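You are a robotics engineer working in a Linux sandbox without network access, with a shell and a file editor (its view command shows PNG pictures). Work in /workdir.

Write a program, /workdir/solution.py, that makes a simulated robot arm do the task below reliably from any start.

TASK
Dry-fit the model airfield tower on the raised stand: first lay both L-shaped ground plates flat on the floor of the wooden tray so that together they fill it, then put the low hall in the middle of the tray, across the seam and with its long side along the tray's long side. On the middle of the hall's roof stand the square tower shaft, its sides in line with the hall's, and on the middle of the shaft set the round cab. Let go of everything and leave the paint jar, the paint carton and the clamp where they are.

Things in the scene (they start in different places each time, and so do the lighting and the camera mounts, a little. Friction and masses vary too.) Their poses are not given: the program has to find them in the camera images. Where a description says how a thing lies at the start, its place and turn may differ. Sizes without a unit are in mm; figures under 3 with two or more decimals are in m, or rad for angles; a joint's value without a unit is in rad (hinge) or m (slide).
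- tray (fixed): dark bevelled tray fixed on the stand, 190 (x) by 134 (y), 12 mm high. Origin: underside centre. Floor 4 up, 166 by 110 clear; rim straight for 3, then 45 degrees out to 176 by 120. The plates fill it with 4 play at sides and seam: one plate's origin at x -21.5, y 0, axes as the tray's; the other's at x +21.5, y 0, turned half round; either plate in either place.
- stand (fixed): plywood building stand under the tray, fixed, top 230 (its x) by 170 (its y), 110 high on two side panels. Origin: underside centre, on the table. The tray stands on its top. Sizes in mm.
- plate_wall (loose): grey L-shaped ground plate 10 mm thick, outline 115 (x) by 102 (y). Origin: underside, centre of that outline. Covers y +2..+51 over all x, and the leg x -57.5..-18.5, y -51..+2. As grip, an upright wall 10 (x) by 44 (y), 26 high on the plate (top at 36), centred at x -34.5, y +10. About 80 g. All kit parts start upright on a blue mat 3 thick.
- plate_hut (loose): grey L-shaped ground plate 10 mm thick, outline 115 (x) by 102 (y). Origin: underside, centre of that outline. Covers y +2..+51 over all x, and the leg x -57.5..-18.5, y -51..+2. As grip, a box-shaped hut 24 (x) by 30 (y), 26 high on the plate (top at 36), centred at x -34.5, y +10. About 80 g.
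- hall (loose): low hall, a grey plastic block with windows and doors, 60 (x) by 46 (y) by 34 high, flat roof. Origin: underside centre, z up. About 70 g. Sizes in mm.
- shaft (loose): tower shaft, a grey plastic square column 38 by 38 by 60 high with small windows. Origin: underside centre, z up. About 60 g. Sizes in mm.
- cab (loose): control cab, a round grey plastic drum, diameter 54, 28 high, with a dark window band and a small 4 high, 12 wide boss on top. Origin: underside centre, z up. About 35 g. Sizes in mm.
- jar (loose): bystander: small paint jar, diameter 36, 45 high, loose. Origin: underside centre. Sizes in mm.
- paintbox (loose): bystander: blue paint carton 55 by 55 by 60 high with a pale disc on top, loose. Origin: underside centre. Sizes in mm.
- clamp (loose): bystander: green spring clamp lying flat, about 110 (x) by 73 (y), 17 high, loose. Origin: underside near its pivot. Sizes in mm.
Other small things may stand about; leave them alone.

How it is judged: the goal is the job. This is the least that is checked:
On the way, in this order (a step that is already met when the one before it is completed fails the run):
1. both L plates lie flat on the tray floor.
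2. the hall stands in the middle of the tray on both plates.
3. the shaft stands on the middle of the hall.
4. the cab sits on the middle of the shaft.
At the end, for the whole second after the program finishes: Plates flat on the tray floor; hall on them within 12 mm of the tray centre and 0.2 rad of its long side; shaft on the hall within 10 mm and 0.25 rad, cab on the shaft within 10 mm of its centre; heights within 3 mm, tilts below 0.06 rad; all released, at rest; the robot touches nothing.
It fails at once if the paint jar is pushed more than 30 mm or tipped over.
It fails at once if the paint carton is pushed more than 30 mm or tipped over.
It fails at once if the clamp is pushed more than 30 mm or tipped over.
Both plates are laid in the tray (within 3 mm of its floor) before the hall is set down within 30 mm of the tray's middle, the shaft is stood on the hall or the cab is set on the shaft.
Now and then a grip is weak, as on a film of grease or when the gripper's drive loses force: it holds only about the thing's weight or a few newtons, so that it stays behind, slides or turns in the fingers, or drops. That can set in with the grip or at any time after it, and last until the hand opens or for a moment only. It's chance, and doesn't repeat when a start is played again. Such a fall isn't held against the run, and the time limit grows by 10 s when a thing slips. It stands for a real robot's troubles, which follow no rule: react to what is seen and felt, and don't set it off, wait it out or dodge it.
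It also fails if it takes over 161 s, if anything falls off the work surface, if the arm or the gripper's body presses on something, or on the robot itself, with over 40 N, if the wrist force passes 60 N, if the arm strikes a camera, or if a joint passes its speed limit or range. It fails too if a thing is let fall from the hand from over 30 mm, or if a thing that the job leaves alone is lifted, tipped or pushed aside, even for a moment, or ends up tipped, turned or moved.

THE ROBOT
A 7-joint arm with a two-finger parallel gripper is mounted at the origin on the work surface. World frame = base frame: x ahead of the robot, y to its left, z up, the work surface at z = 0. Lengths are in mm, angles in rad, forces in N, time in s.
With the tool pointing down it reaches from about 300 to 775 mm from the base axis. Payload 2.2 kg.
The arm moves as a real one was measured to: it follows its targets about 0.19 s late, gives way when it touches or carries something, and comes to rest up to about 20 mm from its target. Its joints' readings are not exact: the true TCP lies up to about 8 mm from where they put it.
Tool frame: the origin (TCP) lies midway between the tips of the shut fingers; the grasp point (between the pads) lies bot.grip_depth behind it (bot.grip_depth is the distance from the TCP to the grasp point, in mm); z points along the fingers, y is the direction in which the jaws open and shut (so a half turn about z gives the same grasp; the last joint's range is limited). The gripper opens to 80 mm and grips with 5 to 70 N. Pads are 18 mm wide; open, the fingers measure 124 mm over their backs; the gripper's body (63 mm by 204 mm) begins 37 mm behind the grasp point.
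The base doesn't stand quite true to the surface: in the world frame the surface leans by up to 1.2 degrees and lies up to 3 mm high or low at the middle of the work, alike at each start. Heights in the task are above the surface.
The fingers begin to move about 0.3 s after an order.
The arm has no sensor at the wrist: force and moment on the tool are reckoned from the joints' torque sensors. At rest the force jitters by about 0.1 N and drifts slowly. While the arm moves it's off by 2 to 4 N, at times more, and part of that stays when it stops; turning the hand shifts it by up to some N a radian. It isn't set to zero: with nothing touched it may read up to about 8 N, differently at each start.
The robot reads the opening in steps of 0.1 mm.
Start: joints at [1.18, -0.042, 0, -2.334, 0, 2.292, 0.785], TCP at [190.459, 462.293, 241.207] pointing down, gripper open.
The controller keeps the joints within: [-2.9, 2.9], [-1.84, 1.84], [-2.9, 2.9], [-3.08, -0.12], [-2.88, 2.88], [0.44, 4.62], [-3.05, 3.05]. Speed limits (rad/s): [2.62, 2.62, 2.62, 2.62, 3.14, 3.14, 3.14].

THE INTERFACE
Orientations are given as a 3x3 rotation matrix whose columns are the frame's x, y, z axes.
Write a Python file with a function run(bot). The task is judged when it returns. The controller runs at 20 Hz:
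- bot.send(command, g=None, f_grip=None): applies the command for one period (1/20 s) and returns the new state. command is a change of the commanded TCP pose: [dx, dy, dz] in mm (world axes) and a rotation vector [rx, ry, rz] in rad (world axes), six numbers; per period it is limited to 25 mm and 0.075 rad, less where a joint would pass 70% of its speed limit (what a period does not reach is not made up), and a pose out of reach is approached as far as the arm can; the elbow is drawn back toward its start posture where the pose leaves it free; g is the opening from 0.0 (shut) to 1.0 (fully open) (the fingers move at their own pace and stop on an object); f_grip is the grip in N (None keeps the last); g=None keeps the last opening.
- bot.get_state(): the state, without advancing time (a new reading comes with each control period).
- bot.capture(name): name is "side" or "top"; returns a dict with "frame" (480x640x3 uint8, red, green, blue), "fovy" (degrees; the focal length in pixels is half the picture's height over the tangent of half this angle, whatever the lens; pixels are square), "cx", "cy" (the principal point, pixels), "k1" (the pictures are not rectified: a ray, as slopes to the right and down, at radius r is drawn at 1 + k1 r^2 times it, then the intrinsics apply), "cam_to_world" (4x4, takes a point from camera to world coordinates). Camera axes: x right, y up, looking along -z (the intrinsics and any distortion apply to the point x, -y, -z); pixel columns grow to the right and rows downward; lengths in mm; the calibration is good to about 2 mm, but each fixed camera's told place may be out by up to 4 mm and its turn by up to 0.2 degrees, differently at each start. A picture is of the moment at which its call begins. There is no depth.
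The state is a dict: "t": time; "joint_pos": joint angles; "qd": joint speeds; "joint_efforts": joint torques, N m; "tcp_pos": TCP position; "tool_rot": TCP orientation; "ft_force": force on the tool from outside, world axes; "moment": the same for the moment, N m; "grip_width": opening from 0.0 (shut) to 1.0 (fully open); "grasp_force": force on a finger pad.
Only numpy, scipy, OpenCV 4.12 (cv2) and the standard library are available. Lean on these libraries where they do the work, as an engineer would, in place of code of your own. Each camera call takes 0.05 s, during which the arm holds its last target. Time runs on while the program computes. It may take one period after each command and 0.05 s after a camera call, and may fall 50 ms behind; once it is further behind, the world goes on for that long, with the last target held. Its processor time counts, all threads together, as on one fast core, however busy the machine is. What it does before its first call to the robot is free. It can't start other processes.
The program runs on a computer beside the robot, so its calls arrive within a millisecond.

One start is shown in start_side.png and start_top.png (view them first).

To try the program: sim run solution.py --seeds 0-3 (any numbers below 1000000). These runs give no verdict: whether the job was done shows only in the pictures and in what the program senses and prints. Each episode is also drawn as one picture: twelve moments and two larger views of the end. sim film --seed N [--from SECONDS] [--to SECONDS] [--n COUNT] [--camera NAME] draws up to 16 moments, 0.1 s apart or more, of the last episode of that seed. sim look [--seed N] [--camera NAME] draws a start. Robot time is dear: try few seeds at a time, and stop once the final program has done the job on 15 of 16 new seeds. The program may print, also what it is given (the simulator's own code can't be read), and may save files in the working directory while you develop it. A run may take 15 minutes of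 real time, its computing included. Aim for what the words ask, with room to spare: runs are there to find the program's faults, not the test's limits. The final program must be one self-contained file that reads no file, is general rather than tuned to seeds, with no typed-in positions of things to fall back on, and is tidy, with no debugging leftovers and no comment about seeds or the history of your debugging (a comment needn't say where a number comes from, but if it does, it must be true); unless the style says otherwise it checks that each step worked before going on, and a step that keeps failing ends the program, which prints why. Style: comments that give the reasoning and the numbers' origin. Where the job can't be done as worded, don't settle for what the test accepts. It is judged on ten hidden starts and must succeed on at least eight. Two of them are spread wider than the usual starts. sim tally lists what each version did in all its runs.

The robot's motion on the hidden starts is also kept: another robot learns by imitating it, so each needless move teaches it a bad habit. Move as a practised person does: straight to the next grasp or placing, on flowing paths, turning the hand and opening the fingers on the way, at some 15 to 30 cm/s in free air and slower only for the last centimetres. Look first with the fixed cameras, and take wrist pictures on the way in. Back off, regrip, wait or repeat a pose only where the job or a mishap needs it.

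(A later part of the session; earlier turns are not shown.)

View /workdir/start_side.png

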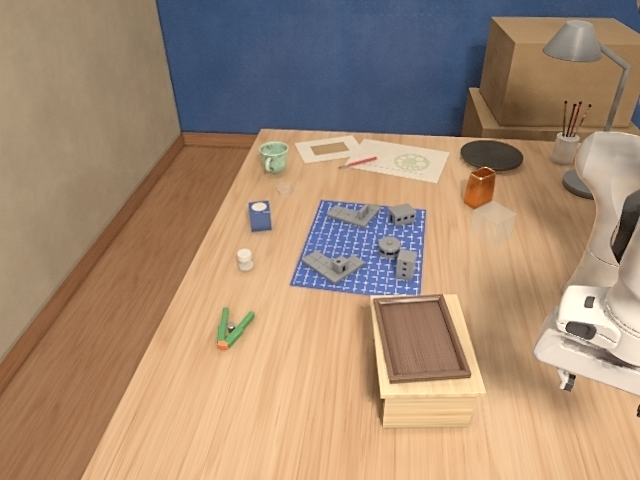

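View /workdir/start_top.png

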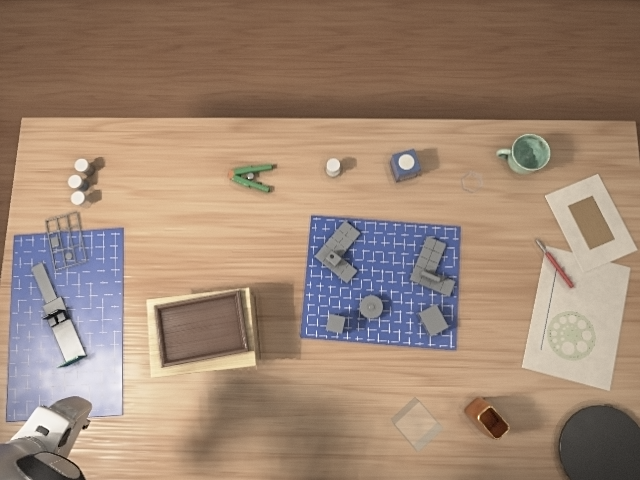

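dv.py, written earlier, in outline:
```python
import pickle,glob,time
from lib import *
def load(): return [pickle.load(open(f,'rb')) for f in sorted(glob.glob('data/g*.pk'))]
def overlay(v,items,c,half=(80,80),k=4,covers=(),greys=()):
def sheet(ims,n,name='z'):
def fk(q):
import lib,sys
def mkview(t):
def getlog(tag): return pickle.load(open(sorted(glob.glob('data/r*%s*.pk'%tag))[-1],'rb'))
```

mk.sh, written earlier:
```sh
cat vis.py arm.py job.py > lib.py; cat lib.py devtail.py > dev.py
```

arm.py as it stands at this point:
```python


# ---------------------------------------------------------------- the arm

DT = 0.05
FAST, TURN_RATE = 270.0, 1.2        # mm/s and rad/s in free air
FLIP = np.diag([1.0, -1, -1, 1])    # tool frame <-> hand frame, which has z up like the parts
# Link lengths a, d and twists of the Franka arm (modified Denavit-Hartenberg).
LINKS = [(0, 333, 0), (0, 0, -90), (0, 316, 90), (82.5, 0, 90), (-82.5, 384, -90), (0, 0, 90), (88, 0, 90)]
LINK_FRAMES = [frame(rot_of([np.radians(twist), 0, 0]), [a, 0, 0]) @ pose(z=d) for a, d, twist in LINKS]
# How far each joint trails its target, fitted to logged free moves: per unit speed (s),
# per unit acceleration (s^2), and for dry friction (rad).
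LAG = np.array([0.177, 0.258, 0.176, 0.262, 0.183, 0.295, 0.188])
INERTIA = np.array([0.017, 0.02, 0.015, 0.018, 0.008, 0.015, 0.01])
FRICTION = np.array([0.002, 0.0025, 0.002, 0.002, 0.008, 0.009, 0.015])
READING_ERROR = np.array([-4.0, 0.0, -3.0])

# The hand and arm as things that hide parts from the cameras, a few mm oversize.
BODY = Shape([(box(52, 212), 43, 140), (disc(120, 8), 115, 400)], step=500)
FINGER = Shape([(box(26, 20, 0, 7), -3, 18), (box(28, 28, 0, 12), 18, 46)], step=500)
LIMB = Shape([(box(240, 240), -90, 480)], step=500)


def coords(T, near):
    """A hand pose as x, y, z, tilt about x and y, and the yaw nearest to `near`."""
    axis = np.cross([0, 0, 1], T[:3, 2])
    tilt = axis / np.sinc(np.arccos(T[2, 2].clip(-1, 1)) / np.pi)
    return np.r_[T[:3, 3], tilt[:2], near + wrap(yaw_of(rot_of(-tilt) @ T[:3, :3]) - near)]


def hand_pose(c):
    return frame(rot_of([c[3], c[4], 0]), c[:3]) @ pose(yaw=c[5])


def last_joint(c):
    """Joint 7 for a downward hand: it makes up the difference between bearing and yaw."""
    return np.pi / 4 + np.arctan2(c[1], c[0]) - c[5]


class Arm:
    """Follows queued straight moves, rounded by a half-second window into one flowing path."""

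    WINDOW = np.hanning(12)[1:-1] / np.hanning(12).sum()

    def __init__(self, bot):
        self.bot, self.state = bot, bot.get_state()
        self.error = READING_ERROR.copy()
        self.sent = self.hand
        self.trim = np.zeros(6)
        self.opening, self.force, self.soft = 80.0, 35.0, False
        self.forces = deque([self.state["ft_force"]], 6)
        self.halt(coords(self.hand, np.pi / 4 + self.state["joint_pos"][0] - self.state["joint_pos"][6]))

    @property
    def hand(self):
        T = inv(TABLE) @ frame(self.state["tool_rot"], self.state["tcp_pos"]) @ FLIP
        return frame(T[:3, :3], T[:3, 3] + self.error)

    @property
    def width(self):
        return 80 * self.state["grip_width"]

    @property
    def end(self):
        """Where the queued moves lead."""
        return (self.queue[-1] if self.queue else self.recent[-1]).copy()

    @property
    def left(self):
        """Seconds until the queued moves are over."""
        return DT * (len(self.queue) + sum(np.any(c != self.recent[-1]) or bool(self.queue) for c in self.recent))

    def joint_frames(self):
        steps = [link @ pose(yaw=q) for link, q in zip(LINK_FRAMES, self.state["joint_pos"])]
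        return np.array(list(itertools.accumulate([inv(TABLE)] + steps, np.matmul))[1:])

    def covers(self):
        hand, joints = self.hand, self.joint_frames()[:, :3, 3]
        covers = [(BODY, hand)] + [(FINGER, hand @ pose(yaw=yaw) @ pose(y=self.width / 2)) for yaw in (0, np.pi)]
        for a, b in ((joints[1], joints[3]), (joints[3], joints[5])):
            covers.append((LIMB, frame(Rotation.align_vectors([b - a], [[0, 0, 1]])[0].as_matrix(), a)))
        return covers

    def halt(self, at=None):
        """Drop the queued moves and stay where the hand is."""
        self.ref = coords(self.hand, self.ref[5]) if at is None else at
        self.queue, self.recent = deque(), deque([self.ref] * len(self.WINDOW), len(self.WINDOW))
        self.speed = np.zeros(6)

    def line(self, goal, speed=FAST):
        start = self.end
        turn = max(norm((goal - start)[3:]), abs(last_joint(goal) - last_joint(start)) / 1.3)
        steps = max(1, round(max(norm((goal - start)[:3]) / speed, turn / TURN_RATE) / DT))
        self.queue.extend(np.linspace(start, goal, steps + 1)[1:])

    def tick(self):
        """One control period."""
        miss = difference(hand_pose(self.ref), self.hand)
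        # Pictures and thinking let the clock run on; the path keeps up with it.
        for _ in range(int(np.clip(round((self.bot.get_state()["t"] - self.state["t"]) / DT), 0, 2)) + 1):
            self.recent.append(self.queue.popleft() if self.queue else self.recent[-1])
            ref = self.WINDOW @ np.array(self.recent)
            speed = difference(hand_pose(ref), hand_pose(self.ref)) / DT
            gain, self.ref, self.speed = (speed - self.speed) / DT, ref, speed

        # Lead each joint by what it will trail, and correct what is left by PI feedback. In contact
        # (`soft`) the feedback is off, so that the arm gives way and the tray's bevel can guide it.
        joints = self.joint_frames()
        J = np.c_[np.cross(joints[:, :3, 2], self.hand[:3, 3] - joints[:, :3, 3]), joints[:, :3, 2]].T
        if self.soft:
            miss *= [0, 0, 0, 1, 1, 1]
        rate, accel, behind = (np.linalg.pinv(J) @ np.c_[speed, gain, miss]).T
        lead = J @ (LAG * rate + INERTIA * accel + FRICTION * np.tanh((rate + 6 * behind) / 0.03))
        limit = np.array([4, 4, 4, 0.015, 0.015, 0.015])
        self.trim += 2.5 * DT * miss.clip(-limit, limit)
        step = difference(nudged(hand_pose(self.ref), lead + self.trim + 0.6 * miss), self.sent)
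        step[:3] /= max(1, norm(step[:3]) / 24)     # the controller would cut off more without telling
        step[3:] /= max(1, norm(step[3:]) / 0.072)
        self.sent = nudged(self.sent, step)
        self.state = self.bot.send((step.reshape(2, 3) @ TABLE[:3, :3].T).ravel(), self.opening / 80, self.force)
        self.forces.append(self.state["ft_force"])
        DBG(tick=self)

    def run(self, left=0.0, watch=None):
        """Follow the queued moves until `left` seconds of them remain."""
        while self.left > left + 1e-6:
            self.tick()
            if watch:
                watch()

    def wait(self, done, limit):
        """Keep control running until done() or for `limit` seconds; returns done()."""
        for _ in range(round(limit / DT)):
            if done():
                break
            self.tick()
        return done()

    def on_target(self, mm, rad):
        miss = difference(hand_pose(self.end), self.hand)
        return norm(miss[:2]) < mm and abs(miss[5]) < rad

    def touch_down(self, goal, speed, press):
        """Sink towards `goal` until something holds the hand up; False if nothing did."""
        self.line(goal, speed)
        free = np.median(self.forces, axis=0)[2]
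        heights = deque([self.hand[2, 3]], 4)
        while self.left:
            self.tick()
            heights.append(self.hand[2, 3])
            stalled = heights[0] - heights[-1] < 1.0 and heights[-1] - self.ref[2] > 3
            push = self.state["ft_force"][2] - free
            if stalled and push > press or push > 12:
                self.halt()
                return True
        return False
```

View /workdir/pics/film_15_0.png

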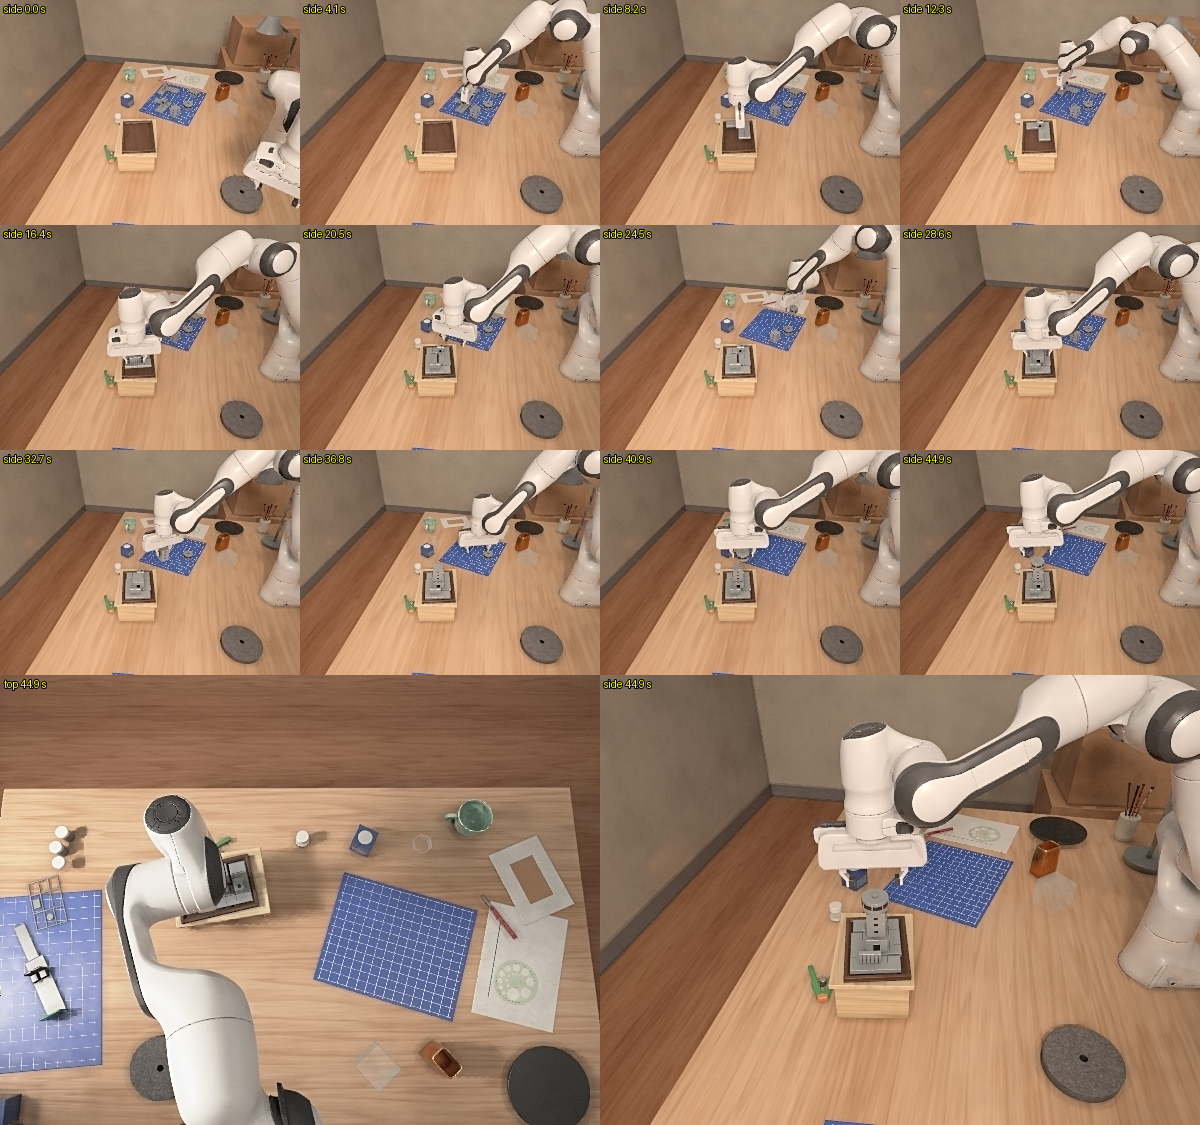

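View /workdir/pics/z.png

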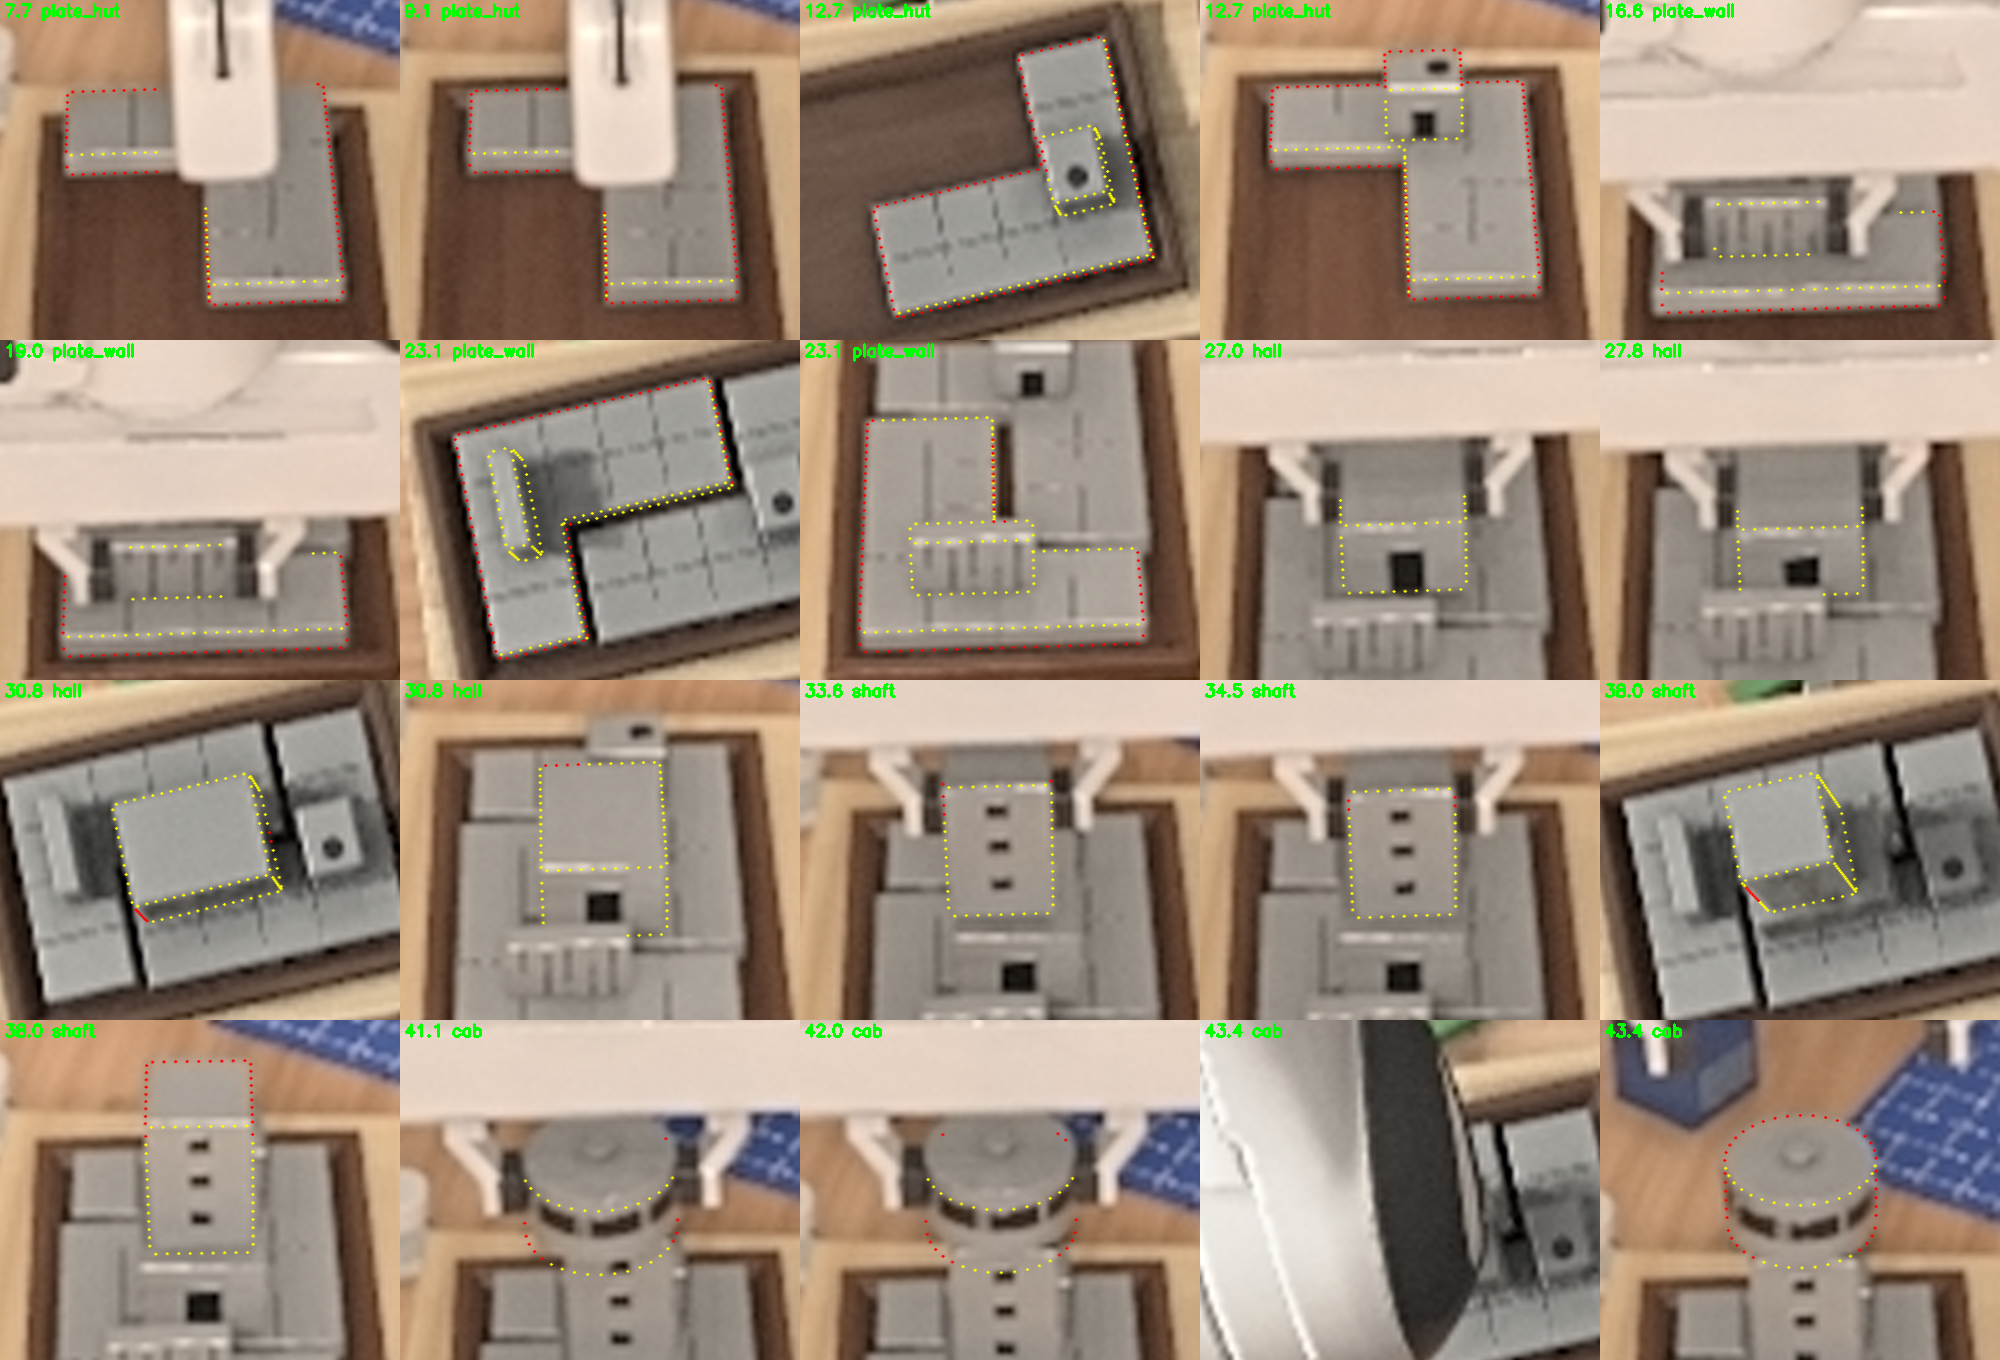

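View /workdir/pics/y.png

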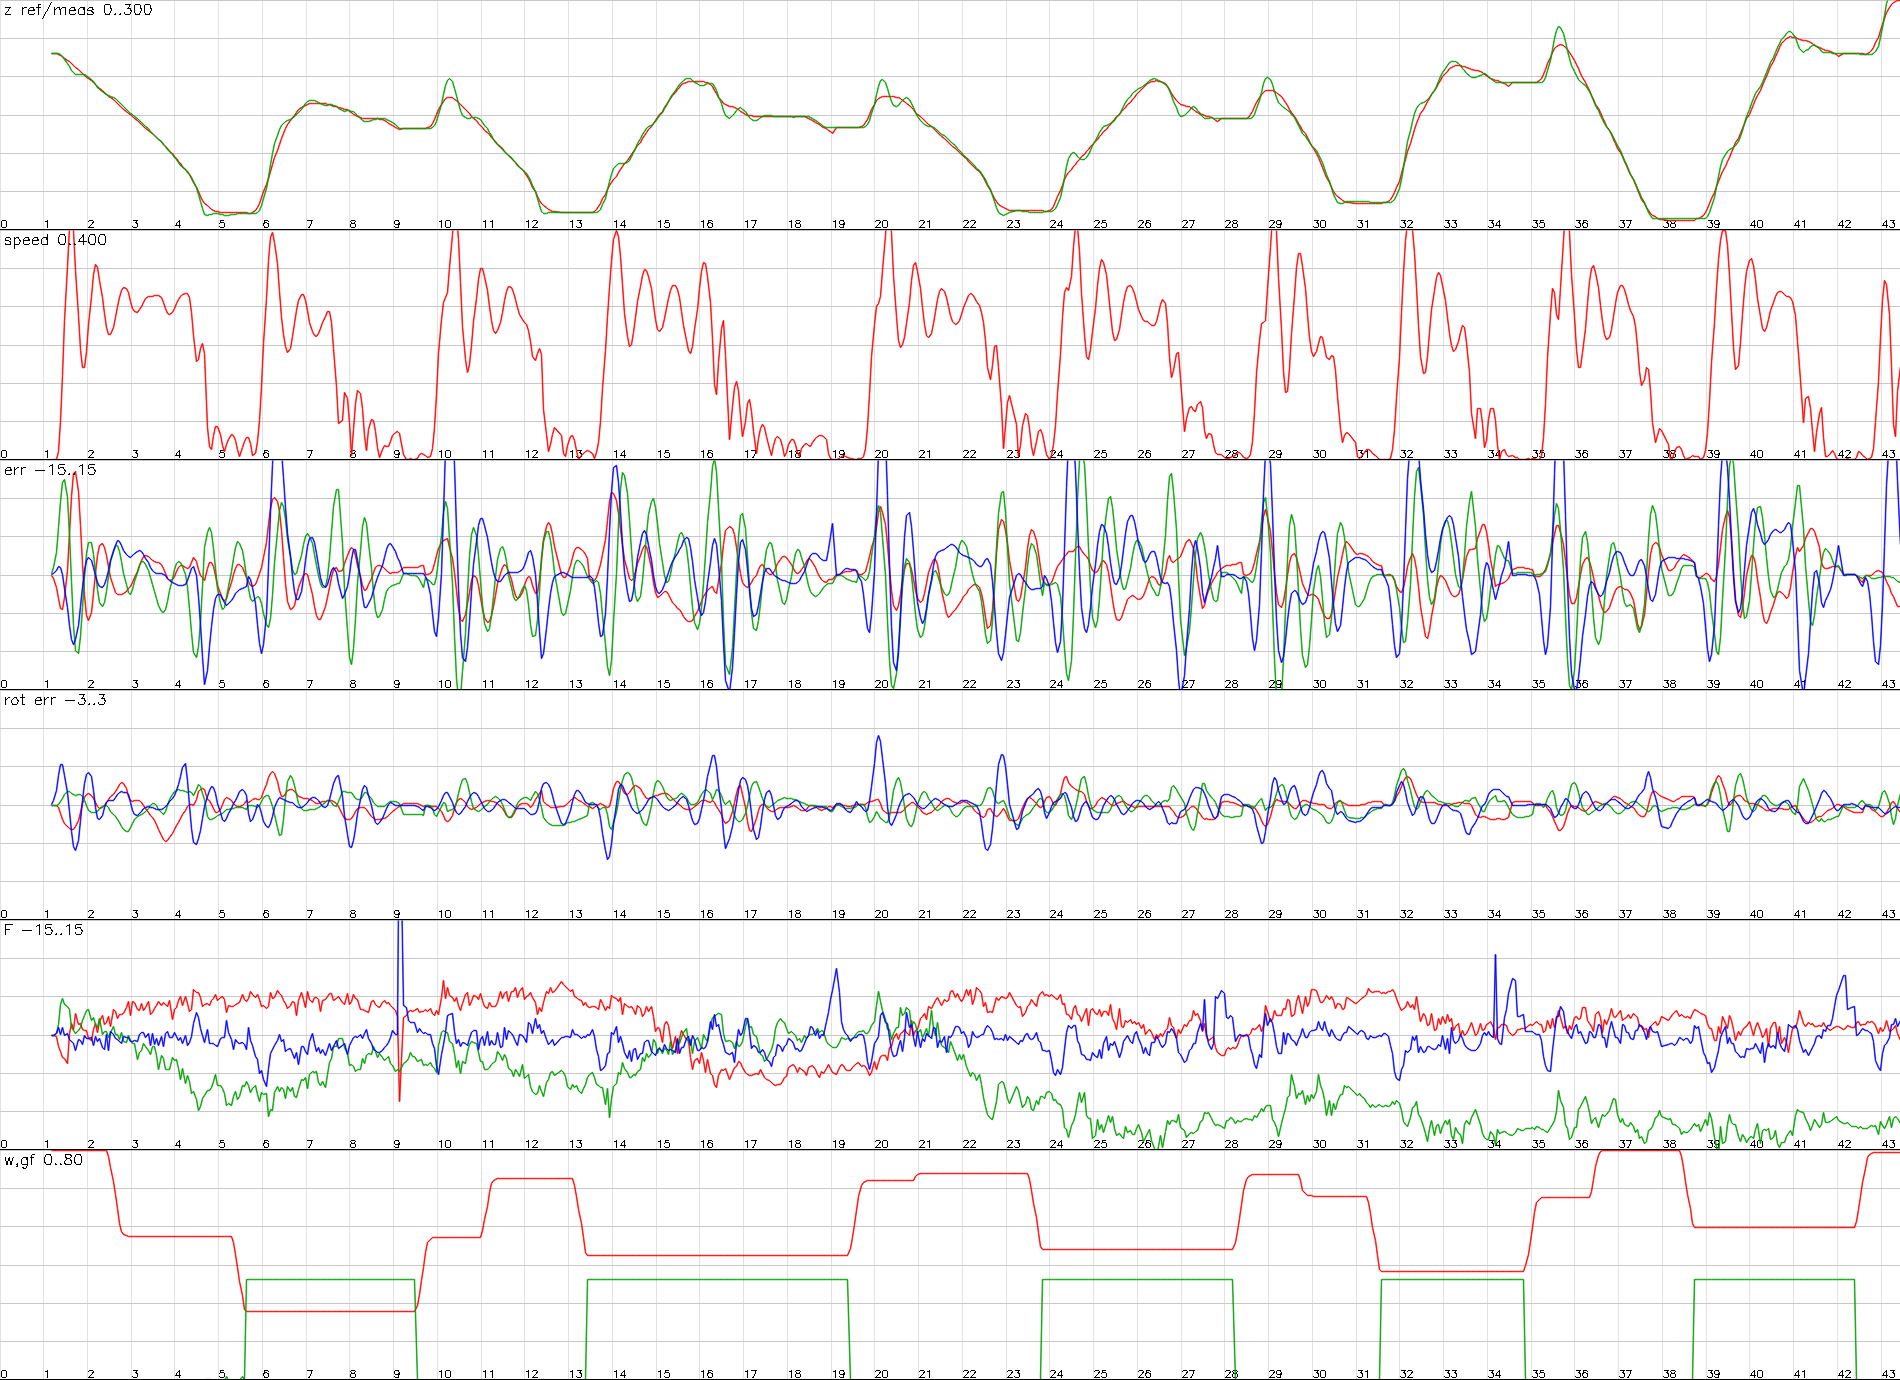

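```bash
cd /workdir; cat > sur.py <<'E'
from dv import *
MS=[4.97,0.647,3.229,3.588,1.226,1.667,1.47]
CM=[[0,0,-.048],[0,-.029,0],[.028,.039,-.067],[-.053,.104,.027],[-.012,.041,-.038],[.06,-.014,-.01],[.003,0,.10]]
def frames(q):
    T=np.eye(4);F=[]
    for L,t in zip(LINK_FRAMES,q): T=T@L@pose(yaw=t);F.append(T)
    return np.array(F)
def mass(q):
    F=frames(q);M=np.zeros((7,7));z=F[:,:3,2];o=F[:,:3,3]/1e3
    for i in range(7):
        c=o[i]+F[i,:3,:3]@CM[i];Jv=np.cross(z,c-o);Jv[i+1:]=0;Jw=z.copy();Jw[i+1:]=0
        M+=MS[i]*Jv@Jv.T+[.02,.02,.03,.025,.025,.004,.006][i]*Jw@Jw.T
    return M
Q0=np.array([1.18,-0.042,0,-2.334,0,2.292,0.785])
def ik(q,T,k):
    for it in range(3):
        c,J=fk(q);W=np.r_[1e-3,1e-3,1e-3,1,1,1];J=J*W[:,None];P=np.linalg.pinv(J)
        q=q+P@(difference(T,c)*W)+(k*(np.eye(7)-P@J)@(Q0-q) if it==0 else 0)
    return q
def steps(d):
    L=d['log'] if 'log' in d else d['ticks']
    if 'log' in d: C=[l['cmd'] for l in L];c0=frame(L[0]['tool_rot'],L[0]['tcp_pos'])
    else: C=[TABLE@frame(l['sent'][:3,:3],l['sent'][:3,3]-l['error'])@FLIP for l in L];c0=frame(L[0]['tool_rot'],L[0]['tcp_pos'])
    off=difference(fk(Q0)[0],c0)
    return L,[nudged(c,off) for c in C]
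def advance(q,v,qc,M,J,p,dt):
    kp,kd,arm,fr,g=p[:7],p[7:14],p[14:21],p[21:28],p[28:35]
    # implicit Euler, smoothed Coulomb friction
    A=M+np.diag(arm); D=np.diag(kd+fr/np.maximum(np.abs(v),0.004))+J.T*np.r_[[p[37]]*3,[p[38]]*3]@J; K=np.diag(kp)+J.T*np.r_[[p[35]]*3,[p[36]]*3]@J
    v=np.linalg.solve(A+dt*D+dt*dt*K*.5,A@v+dt*K@(qc+g-q)); return q+dt*v,v
if __name__=='__main__':
    L,C=steps(pickle.load(open(glob.glob('data/e2*')[0],'rb')))
    Q=np.array([l['joint_pos'] for l in L]); V=np.array([l['qd'] for l in L])
    for k in (0.02,0.03,0.05,0.08,.1,.15):
        q=Q0;o=[]
        for c in C: q=ik(q,c,k);o.append(q)
        o=np.array(o);print(k,(o[:-4]-Q[4:]).std(0)*1e3)
    np.set_printoptions(precision=4)
    for d in (pickle.load(open(glob.glob('data/e2*')[0],'rb')),getlog('15512')):
      L,C=steps(d);Q=np.array([l['joint_pos'] for l in L]); V=np.array([l['qd'] for l in L]);t=np.array([l['t'] for l in L])
      J=np.array([fk(q)[1] for q in Q]);A=np.gradient(V,t,axis=0);W=np.r_[1,1,1,200,200,200]
      for n in (0,1,2):
        E=np.array([difference(C[max(i-n,0)],fk(Q[i])[0]) for i in range(len(Q))])
        X=np.concatenate([J*V[:,None],J*np.tanh(V/.01)[:,None],J*A[:,None],J],2)*W[:,None]
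        ok=((np.abs(V)>0.01).sum(1)>=3)
        c=np.linalg.lstsq(X[ok].reshape(-1,28),(E*W)[ok].ravel(),rcond=None)[0];print(n,c.reshape(4,7),(X@c-E*W)[ok].std(0))
E
python3 sur.py
```

```text
0.02 [192.5   40.32 196.73  31.54 115.3   33.96  66.23]
0.03 [195.66  38.39 198.48  31.38 110.6   32.89  64.47]
0.05 [203.05  36.52 204.83  31.15 107.7   31.7   63.97]
0.08 [208.47  35.52 209.87  30.95 107.05  30.89  64.37]
0.1 [210.21  35.24 211.53  30.88 107.07  30.62  64.64]
0.15 [212.23  34.92 213.5   30.78 107.25  30.27  65.07]
0 [[ 0.1785  0.259   0.1765  0.2632  0.1716  0.3049  0.1877]
 [ 0.0017  0.0025  0.0012  0.0003  0.0085  0.0073  0.0178]
 [ 0.0184  0.0235  0.0144  0.0195  0.0087  0.02    0.0128]
 [-0.0074 -0.0155  0.007  -0.007   0.0049 -0.006  -0.0035]] [3.4565 2.0111 3.2339 1.4267 2.5025 1.2358]
1 [[ 0.1312  0.2186  0.1231  0.2196  0.1361  0.2634  0.1396]
 [ 0.0016  0.0024  0.0016  0.0007  0.0079  0.0074  0.0176]
 [ 0.0126  0.0171  0.0097  0.0134  0.0044  0.0157  0.0048]
 [-0.0077 -0.0152  0.0073 -0.0063  0.0046 -0.0062 -0.0034]] [3.0427 1.8162 2.9536 1.3486 2.3466 1.1759]
2 [[ 0.0837  0.1773  0.0736  0.1745  0.0953  0.2173  0.0896]
 [ 0.0011  0.002   0.0015  0.0011  0.0079  0.0084  0.0177]
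 [ 0.0065  0.0102  0.0053  0.0068  0.0011  0.0101 -0.0012]
 [-0.0094 -0.015   0.0088 -0.0058  0.0039 -0.0065 -0.0028]] [2.6758 1.6649 2.7983 1.2761 2.1929 1.1451]
0 [[ 0.1628  0.1961  0.1265  0.2046  0.2158  0.2541  0.186 ]
 [ 0.0018  0.0038  0.006   0.0054  0.0079  0.0051  0.0144]
 [ 0.0152  0.0175  0.022   0.02    0.0111  0.0176  0.0132]
 [-0.0127 -0.0226  0.0123 -0.0168  0.0044 -0.002  -0.0015]] [6.8367 5.9109 8.7898 2.4318 3.1044 2.4353]
1 [[ 0.1232  0.1707  0.1073  0.18    0.1642  0.2138  0.1377]
 [ 0.0009  0.004   0.0025  0.0041  0.0082  0.0086  0.0155]
 [ 0.0124  0.0131  0.0124  0.0135  0.0026  0.0112  0.0069]
 [-0.0111 -0.0213  0.0107 -0.0144  0.0053 -0.0037 -0.0022]] [5.3572 2.9152 5.8104 2.0896 2.5695 1.748 ]
2 [[ 0.0797  0.1378  0.0795  0.1468  0.1072  0.1664  0.0895]
 [ 0.0002  0.0038  0.0003  0.0029  0.0085  0.0115  0.0149]
 [ 0.0087  0.0078  0.0037  0.0067 -0.0049  0.0048  0.0012]
 [-0.01   -0.0201  0.0096 -0.0123  0.0056 -0.0053 -0.0025]] [4.5366 2.6037 4.5798 1.9248 2.2017 1.6011]
```

```bash
cd /workdir; cat > sur2.py <<'E'
from sur import *
np.set_printoptions(precision=3)
S=[]
for d in (pickle.load(open(glob.glob('data/e2*')[0],'rb')),getlog('15512')):
    L,C=steps(d);Q=np.array([l['joint_pos'] for l in L]);t=np.array([l['t'] for l in L])
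    QC=np.array([ik(Q[min(i+3,len(Q)-1)],c,0) for i,c in enumerate(C)])
    M=[mass(q) for q in Q];J=[fk(q)[1]*np.r_[1e-3,1e-3,1e-3,1,1,1][:,None] for q in Q]
    ok=np.array([not l.get('soft',0) for l in L]); 
    S.append((t,Q,QC,M,J,ok))
def res(x):
    p=np.r_[np.exp(x[:28]),x[28:35],np.exp(x[35:39])];delay=x[39];out=[]
    for t,Q,QC,M,J,ok in S:
        q=Q[0].copy();v=np.zeros(7)
        for i in range(1,len(t)):
            n=max(1,round((t[i]-t[i-1])/.025));ts=t[i-1]+(np.arange(n)+.5)*(t[i]-t[i-1])/n
            for u in ts:
                u=u-delay+.025; k=min(max(np.searchsorted(t,u)-1,0),len(t)-2); w=np.clip((u-t[k+1]+.05)/.05,0,1)
                q,v=advance(q,v,QC[k]*(1-w)+QC[k+1]*w,M[i],J[i],p,(t[i]-t[i-1])/n)
            if not ok[i]: q=Q[i].copy();v*=0
            out.append(J[i]@(q-Q[i])*[1e3,1e3,1e3,150,150,150])
    return np.r_[np.ravel(out),(x-x0)*np.r_[[3]*28,[100]*7,[1]*5]]
x0=np.r_[np.log([150,150,150,150,40,30,15, 12,22,12,22,4,5,1.5, .3,.3,.3,.3,.1,.1,.05, .4,.5,.4,.5,.3,.3,.25]),np.zeros(7),np.log([100,3,10,.3]),.08]
r=least_squares(res,x0,max_nfev=12,diff_step=None,x_scale=np.r_[[1]*28,[.01]*7,[1]*4,.02],verbose=0)
x=r.x;p=np.r_[np.exp(x[:28]),x[28:35],np.exp(x[35:39])];print(p[:35].reshape(5,7),p[35:],x[39],r.fun[:-40].reshape(-1,6).std(0));np.save('sur.npy',np.r_[p,x[39]])
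E
time python3 sur2.py
```

```text
[[ 53.857  65.578 116.348  25.769 112.54   74.064  13.947]
 [  8.052  12.258  13.637   6.752  11.305   7.021   1.372]
 [  0.138   0.216   0.544   0.166   0.064   0.186   0.015]
 [  0.569   1.51    0.716   0.908   1.497   2.005   0.427]
 [  0.011   0.018  -0.01    0.007  -0.004   0.008   0.003]] [402.417  12.282  30.783   1.652] 0.10178547702412807 [1.204 1.064 1.324 0.792 0.997 0.551]

real	1m21.217s
user	1m23.178s
sys	0m0.187s
```

```bash
cd /workdir; python3 - <<'E'
s=open('arm.py').read()
s=s.replace("np.hanning(12)[1:-1] / np.hanning(12).sum()","np.hanning(14)[1:-1] / np.hanning(14).sum()")
s=s.replace("""        miss = difference(hand_pose(self.ref), self.hand)
        # Pictures""","""        miss = difference(hand_pose(self.due[0]), self.hand)
        # Pictures""")
s=s.replace("""            gain, self.ref, self.speed = (speed - self.speed) / DT, ref, speed
""","""            gain, self.ref, self.speed = (speed - self.speed) / DT, ref, speed
            self.due.append(ref)
""")
s=s.replace("""        self.speed = np.zeros(6)
""","""        self.speed, self.due = np.zeros(6), deque([self.ref] * 3, 3)
""")
s=s.replace("np.tanh((rate + 6 * behind) / 0.03)","np.tanh((rate + GAINS[4] * behind) / GAINS[5])").replace("2.5 * DT * miss.clip","np.repeat(GAINS[:2],3) * DT * miss.clip").replace("0.6 * miss","np.repeat(GAINS[2:4],3) * miss")
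s=s.replace("READING_ERROR =","GAINS=np.array([2,2,.2,.3,3,.03])\nREADING_ERROR =",1)
open('arm.py','w').write(s)
E
sh mk.sh; cat > tune.py <<'E'
from sur import *
from multiprocessing import Pool
P=np.load('sur.npy')
class Fake:
    def __init__(s): s.q=Q0+[0,.007,0,0,0,0,0];s.v=np.zeros(7);s.qc=[Q0]*3;s.t=0
    def get_state(s):
        T=fk(s.q)[0];return dict(t=s.t,joint_pos=s.q,tcp_pos=T[:3,3],tool_rot=T[:3,:3],ft_force=np.zeros(3),grip_width=1)
    def send(s,c,g,f):
        s.qc.append(ik(s.qc[-1],nudged(fk(s.qc[-1])[0],c),.015));M=mass(s.q);J=fk(s.q)[1]*np.r_[1e-3,1e-3,1e-3,1,1,1][:,None]
        for w in (.75,1.25):
            u=s.qc[-4]*(1-w)+s.qc[-3]*w if w<1 else s.qc[-3]*(2-w)+s.qc[-2]*(w-1)
            s.q,s.v=advance(s.q,s.v,u,M,J,P,.025)
        s.t+=.05;return s.get_state()
def sim(x,show=False):
    lib.LAG[:]=x[:7];lib.INERTIA[:]=x[7];lib.FRICTION[:]=np.r_[[x[8]]*4,x[9],x[9],x[10]];lib.GAINS[:]=x[11:]
    a=Arm(Fake());out=[];prev=np.zeros(6);rows=[]
    for (X,Y,Z,yaw) in [(568,-252,23,-.4),(640,120,135,.3),(400,-380,25,-1.6),(450,250,150,1),(620,300,20,.1),(560,-270,200,-1.5)]:
        e=a.end;a.line(e+[0,0,45,0,0,0],180);g=np.array([X,Y,Z,0,0,yaw])
        a.line(g+[0,0,45,0,0,0]);a.line(g+[0,0,14,0,0,0],150);a.line(g,50);n=round(a.left/DT)
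        for i in range(n+8):
            a.tick();E=difference(a.hand,hand_pose(a.due[0]))*[1,1,1,100,100,100]
            out+=[E*(1 if i>n-8 else .25),(E-prev)*1.];prev=E;rows.append(E)
        if show: print(np.array(rows[-14:-1:4]).round(1).tolist(),np.abs(rows[-n:]).max(0))
    return np.r_[np.ravel(out),(x-x0)/sc*1.5]
x0=np.r_[.08,.15,.08,.15,.1,.18,.09,.007,.002,.008,.015,2,2,.2,.3,3,.03];sc=np.r_[[.02]*7,.003,.002,.003,.004,1,1,.2,.3,3,.015]
if __name__=='__main__':
    print((sim(x0,True)**2).sum())
    with Pool(4) as pool:
        def jac(x):
            R=pool.map(sim,[x]+[x+np.eye(len(x))[i]*sc[i]*.1 for i in range(len(x))]);return ((np.array(R[1:])-R[0]).T/(sc*.1))
        r=least_squares(sim,x0,jac,x_scale=sc,max_nfev=12)
    np.set_printoptions(precision=4);print(r.x,(sim(r.x,True)**2).sum())
E
OMP_NUM_THREADS=1 python3 tune.py
```

```text
[[0.1, 0.5, -2.5, 0.1, 0.8, 0.8], [1.5, 1.1, -0.7, 0.1, 0.3, -0.0], [1.3, 0.5, -1.0, 0.3, 0.2, -0.5], [1.0, 0.0, -1.6, 0.5, 0.2, -0.6]] [5.53 5.65 6.21 3.08 1.91 2.62]
[[-0.7, -3.0, -7.1, -1.3, 0.3, 0.0], [0.5, -1.3, -3.4, -0.4, 0.0, 0.0], [1.4, -1.0, -2.3, -0.2, -0.2, -0.0], [1.6, -0.9, -1.9, -0.2, -0.2, -0.0]] [8.61 7.14 8.05 1.6  1.5  0.93]
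[[2.8, 1.8, -0.5, 0.5, 0.8, -0.4], [2.6, 0.8, -0.7, 0.1, 0.4, 0.0], [1.8, -0.5, -0.6, 0.1, 0.3, 0.1], [1.7, -0.8, -0.7, 0.1, 0.3, 0.1]] [7.48 6.34 6.96 1.67 0.99 1.15]
[[3.7, 0.5, -4.6, -0.8, 0.2, 0.7], [4.0, 0.4, -1.8, -0.6, 0.1, 0.4], [3.8, 0.5, -1.7, -0.5, 0.1, 0.4], [3.3, 0.7, -1.7, -0.5, 0.2, 0.4]] [4.58 6.23 6.51 1.63 1.77 1.68]
[[-1.0, -0.1, 2.5, -0.2, 0.9, 0.4], [0.4, 0.7, 3.9, 0.3, 0.4, 0.2], [0.4, 0.8, 3.0, 0.4, 0.3, 0.2], [0.1, 0.5, 1.8, 0.4, 0.4, 0.1]] [ 7.07  4.91 12.98  1.83  1.45  2.35]
[[3.7, 2.9, -4.2, -1.2, 1.2, 0.5], [3.6, 0.6, -1.8, -1.1, 0.8, -0.1], [2.7, -1.9, -1.3, -1.0, 0.7, -0.5], [3.2, -1.0, -1.1, -0.8, 0.5, -0.3]] [9.98 8.68 7.32 1.23 2.26 1.59]
2935.1504451979854
[[0.3, -1.0, 0.6, -0.2, 1.2, 0.6], [0.5, -0.4, -0.9, -0.1, 0.8, 0.5], [0.9, -0.8, -1.2, -0.2, 0.5, 0.4], [0.8, -1.0, -1.5, -0.1, 0.4, 0.3]] [5.8451 5.0791 4.4552 2.1867 1.7647 2.4672]
[[-0.3, 0.6, -2.1, -0.7, 0.4, -0.0], [0.4, 0.3, 0.2, -0.2, 0.2, -0.2], [0.5, -0.9, 0.0, -0.2, 0.2, -0.4], [0.4, -0.4, -0.3, -0.1, 0.2, -0.3]] [6.9998 4.1295 4.4209 1.7441 1.2805 1.3315]
[[-1.1, -0.6, 1.9, 0.2, 1.2, -0.8], [-0.2, 1.0, 0.1, 0.1, 1.0, 0.1], [-0.0, 0.5, 0.3, -0.0, 0.9, 0.3], [-0.3, -0.2, 0.4, -0.0, 0.8, 0.2]] [5.5171 4.2387 5.8357 1.2933 1.1989 1.7341]
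[[1.6, 0.6, -0.9, 0.1, -0.4, 0.4], [0.7, 1.1, -0.1, -0.0, -0.1, 0.4], [0.5, 1.2, -0.2, 0.0, -0.1, 0.4], [0.7, 0.8, -0.3, 0.0, -0.1, 0.2]] [5.0308 5.1622 3.7452 2.1143 1.7944 2.4012]
[[-1.0, 1.2, 0.7, -0.6, 0.5, 0.2], [-1.2, 0.6, -0.4, -0.2, 0.8, -0.1], [0.4, 0.2, -0.3, 0.1, 0.2, -0.1], [0.2, 0.9, -0.5, -0.2, 0.0, 0.5]] [6.3179 4.4507 7.376  1.8009 1.814  2.9926]
[[-0.2, 0.1, -0.6, -0.8, 1.6, 0.3], [1.1, 0.1, 1.5, -0.7, 1.1, 0.1], [1.3, 0.6, 1.2, -0.5, 1.0, 0.2], [1.1, 0.1, 0.8, -0.4, 1.0, 0.1]] [7.0552 6.7049 4.9087 1.2818 2.1541 1.4461]
[0.0678 0.1334 0.0578 0.136  0.1172 0.1598 0.0969 0.0107 0.0046 0.0073 0.0142 0.7833 0.6672 0.6636 0.493  4.6909 0.0296] 1307.8590195721447
```

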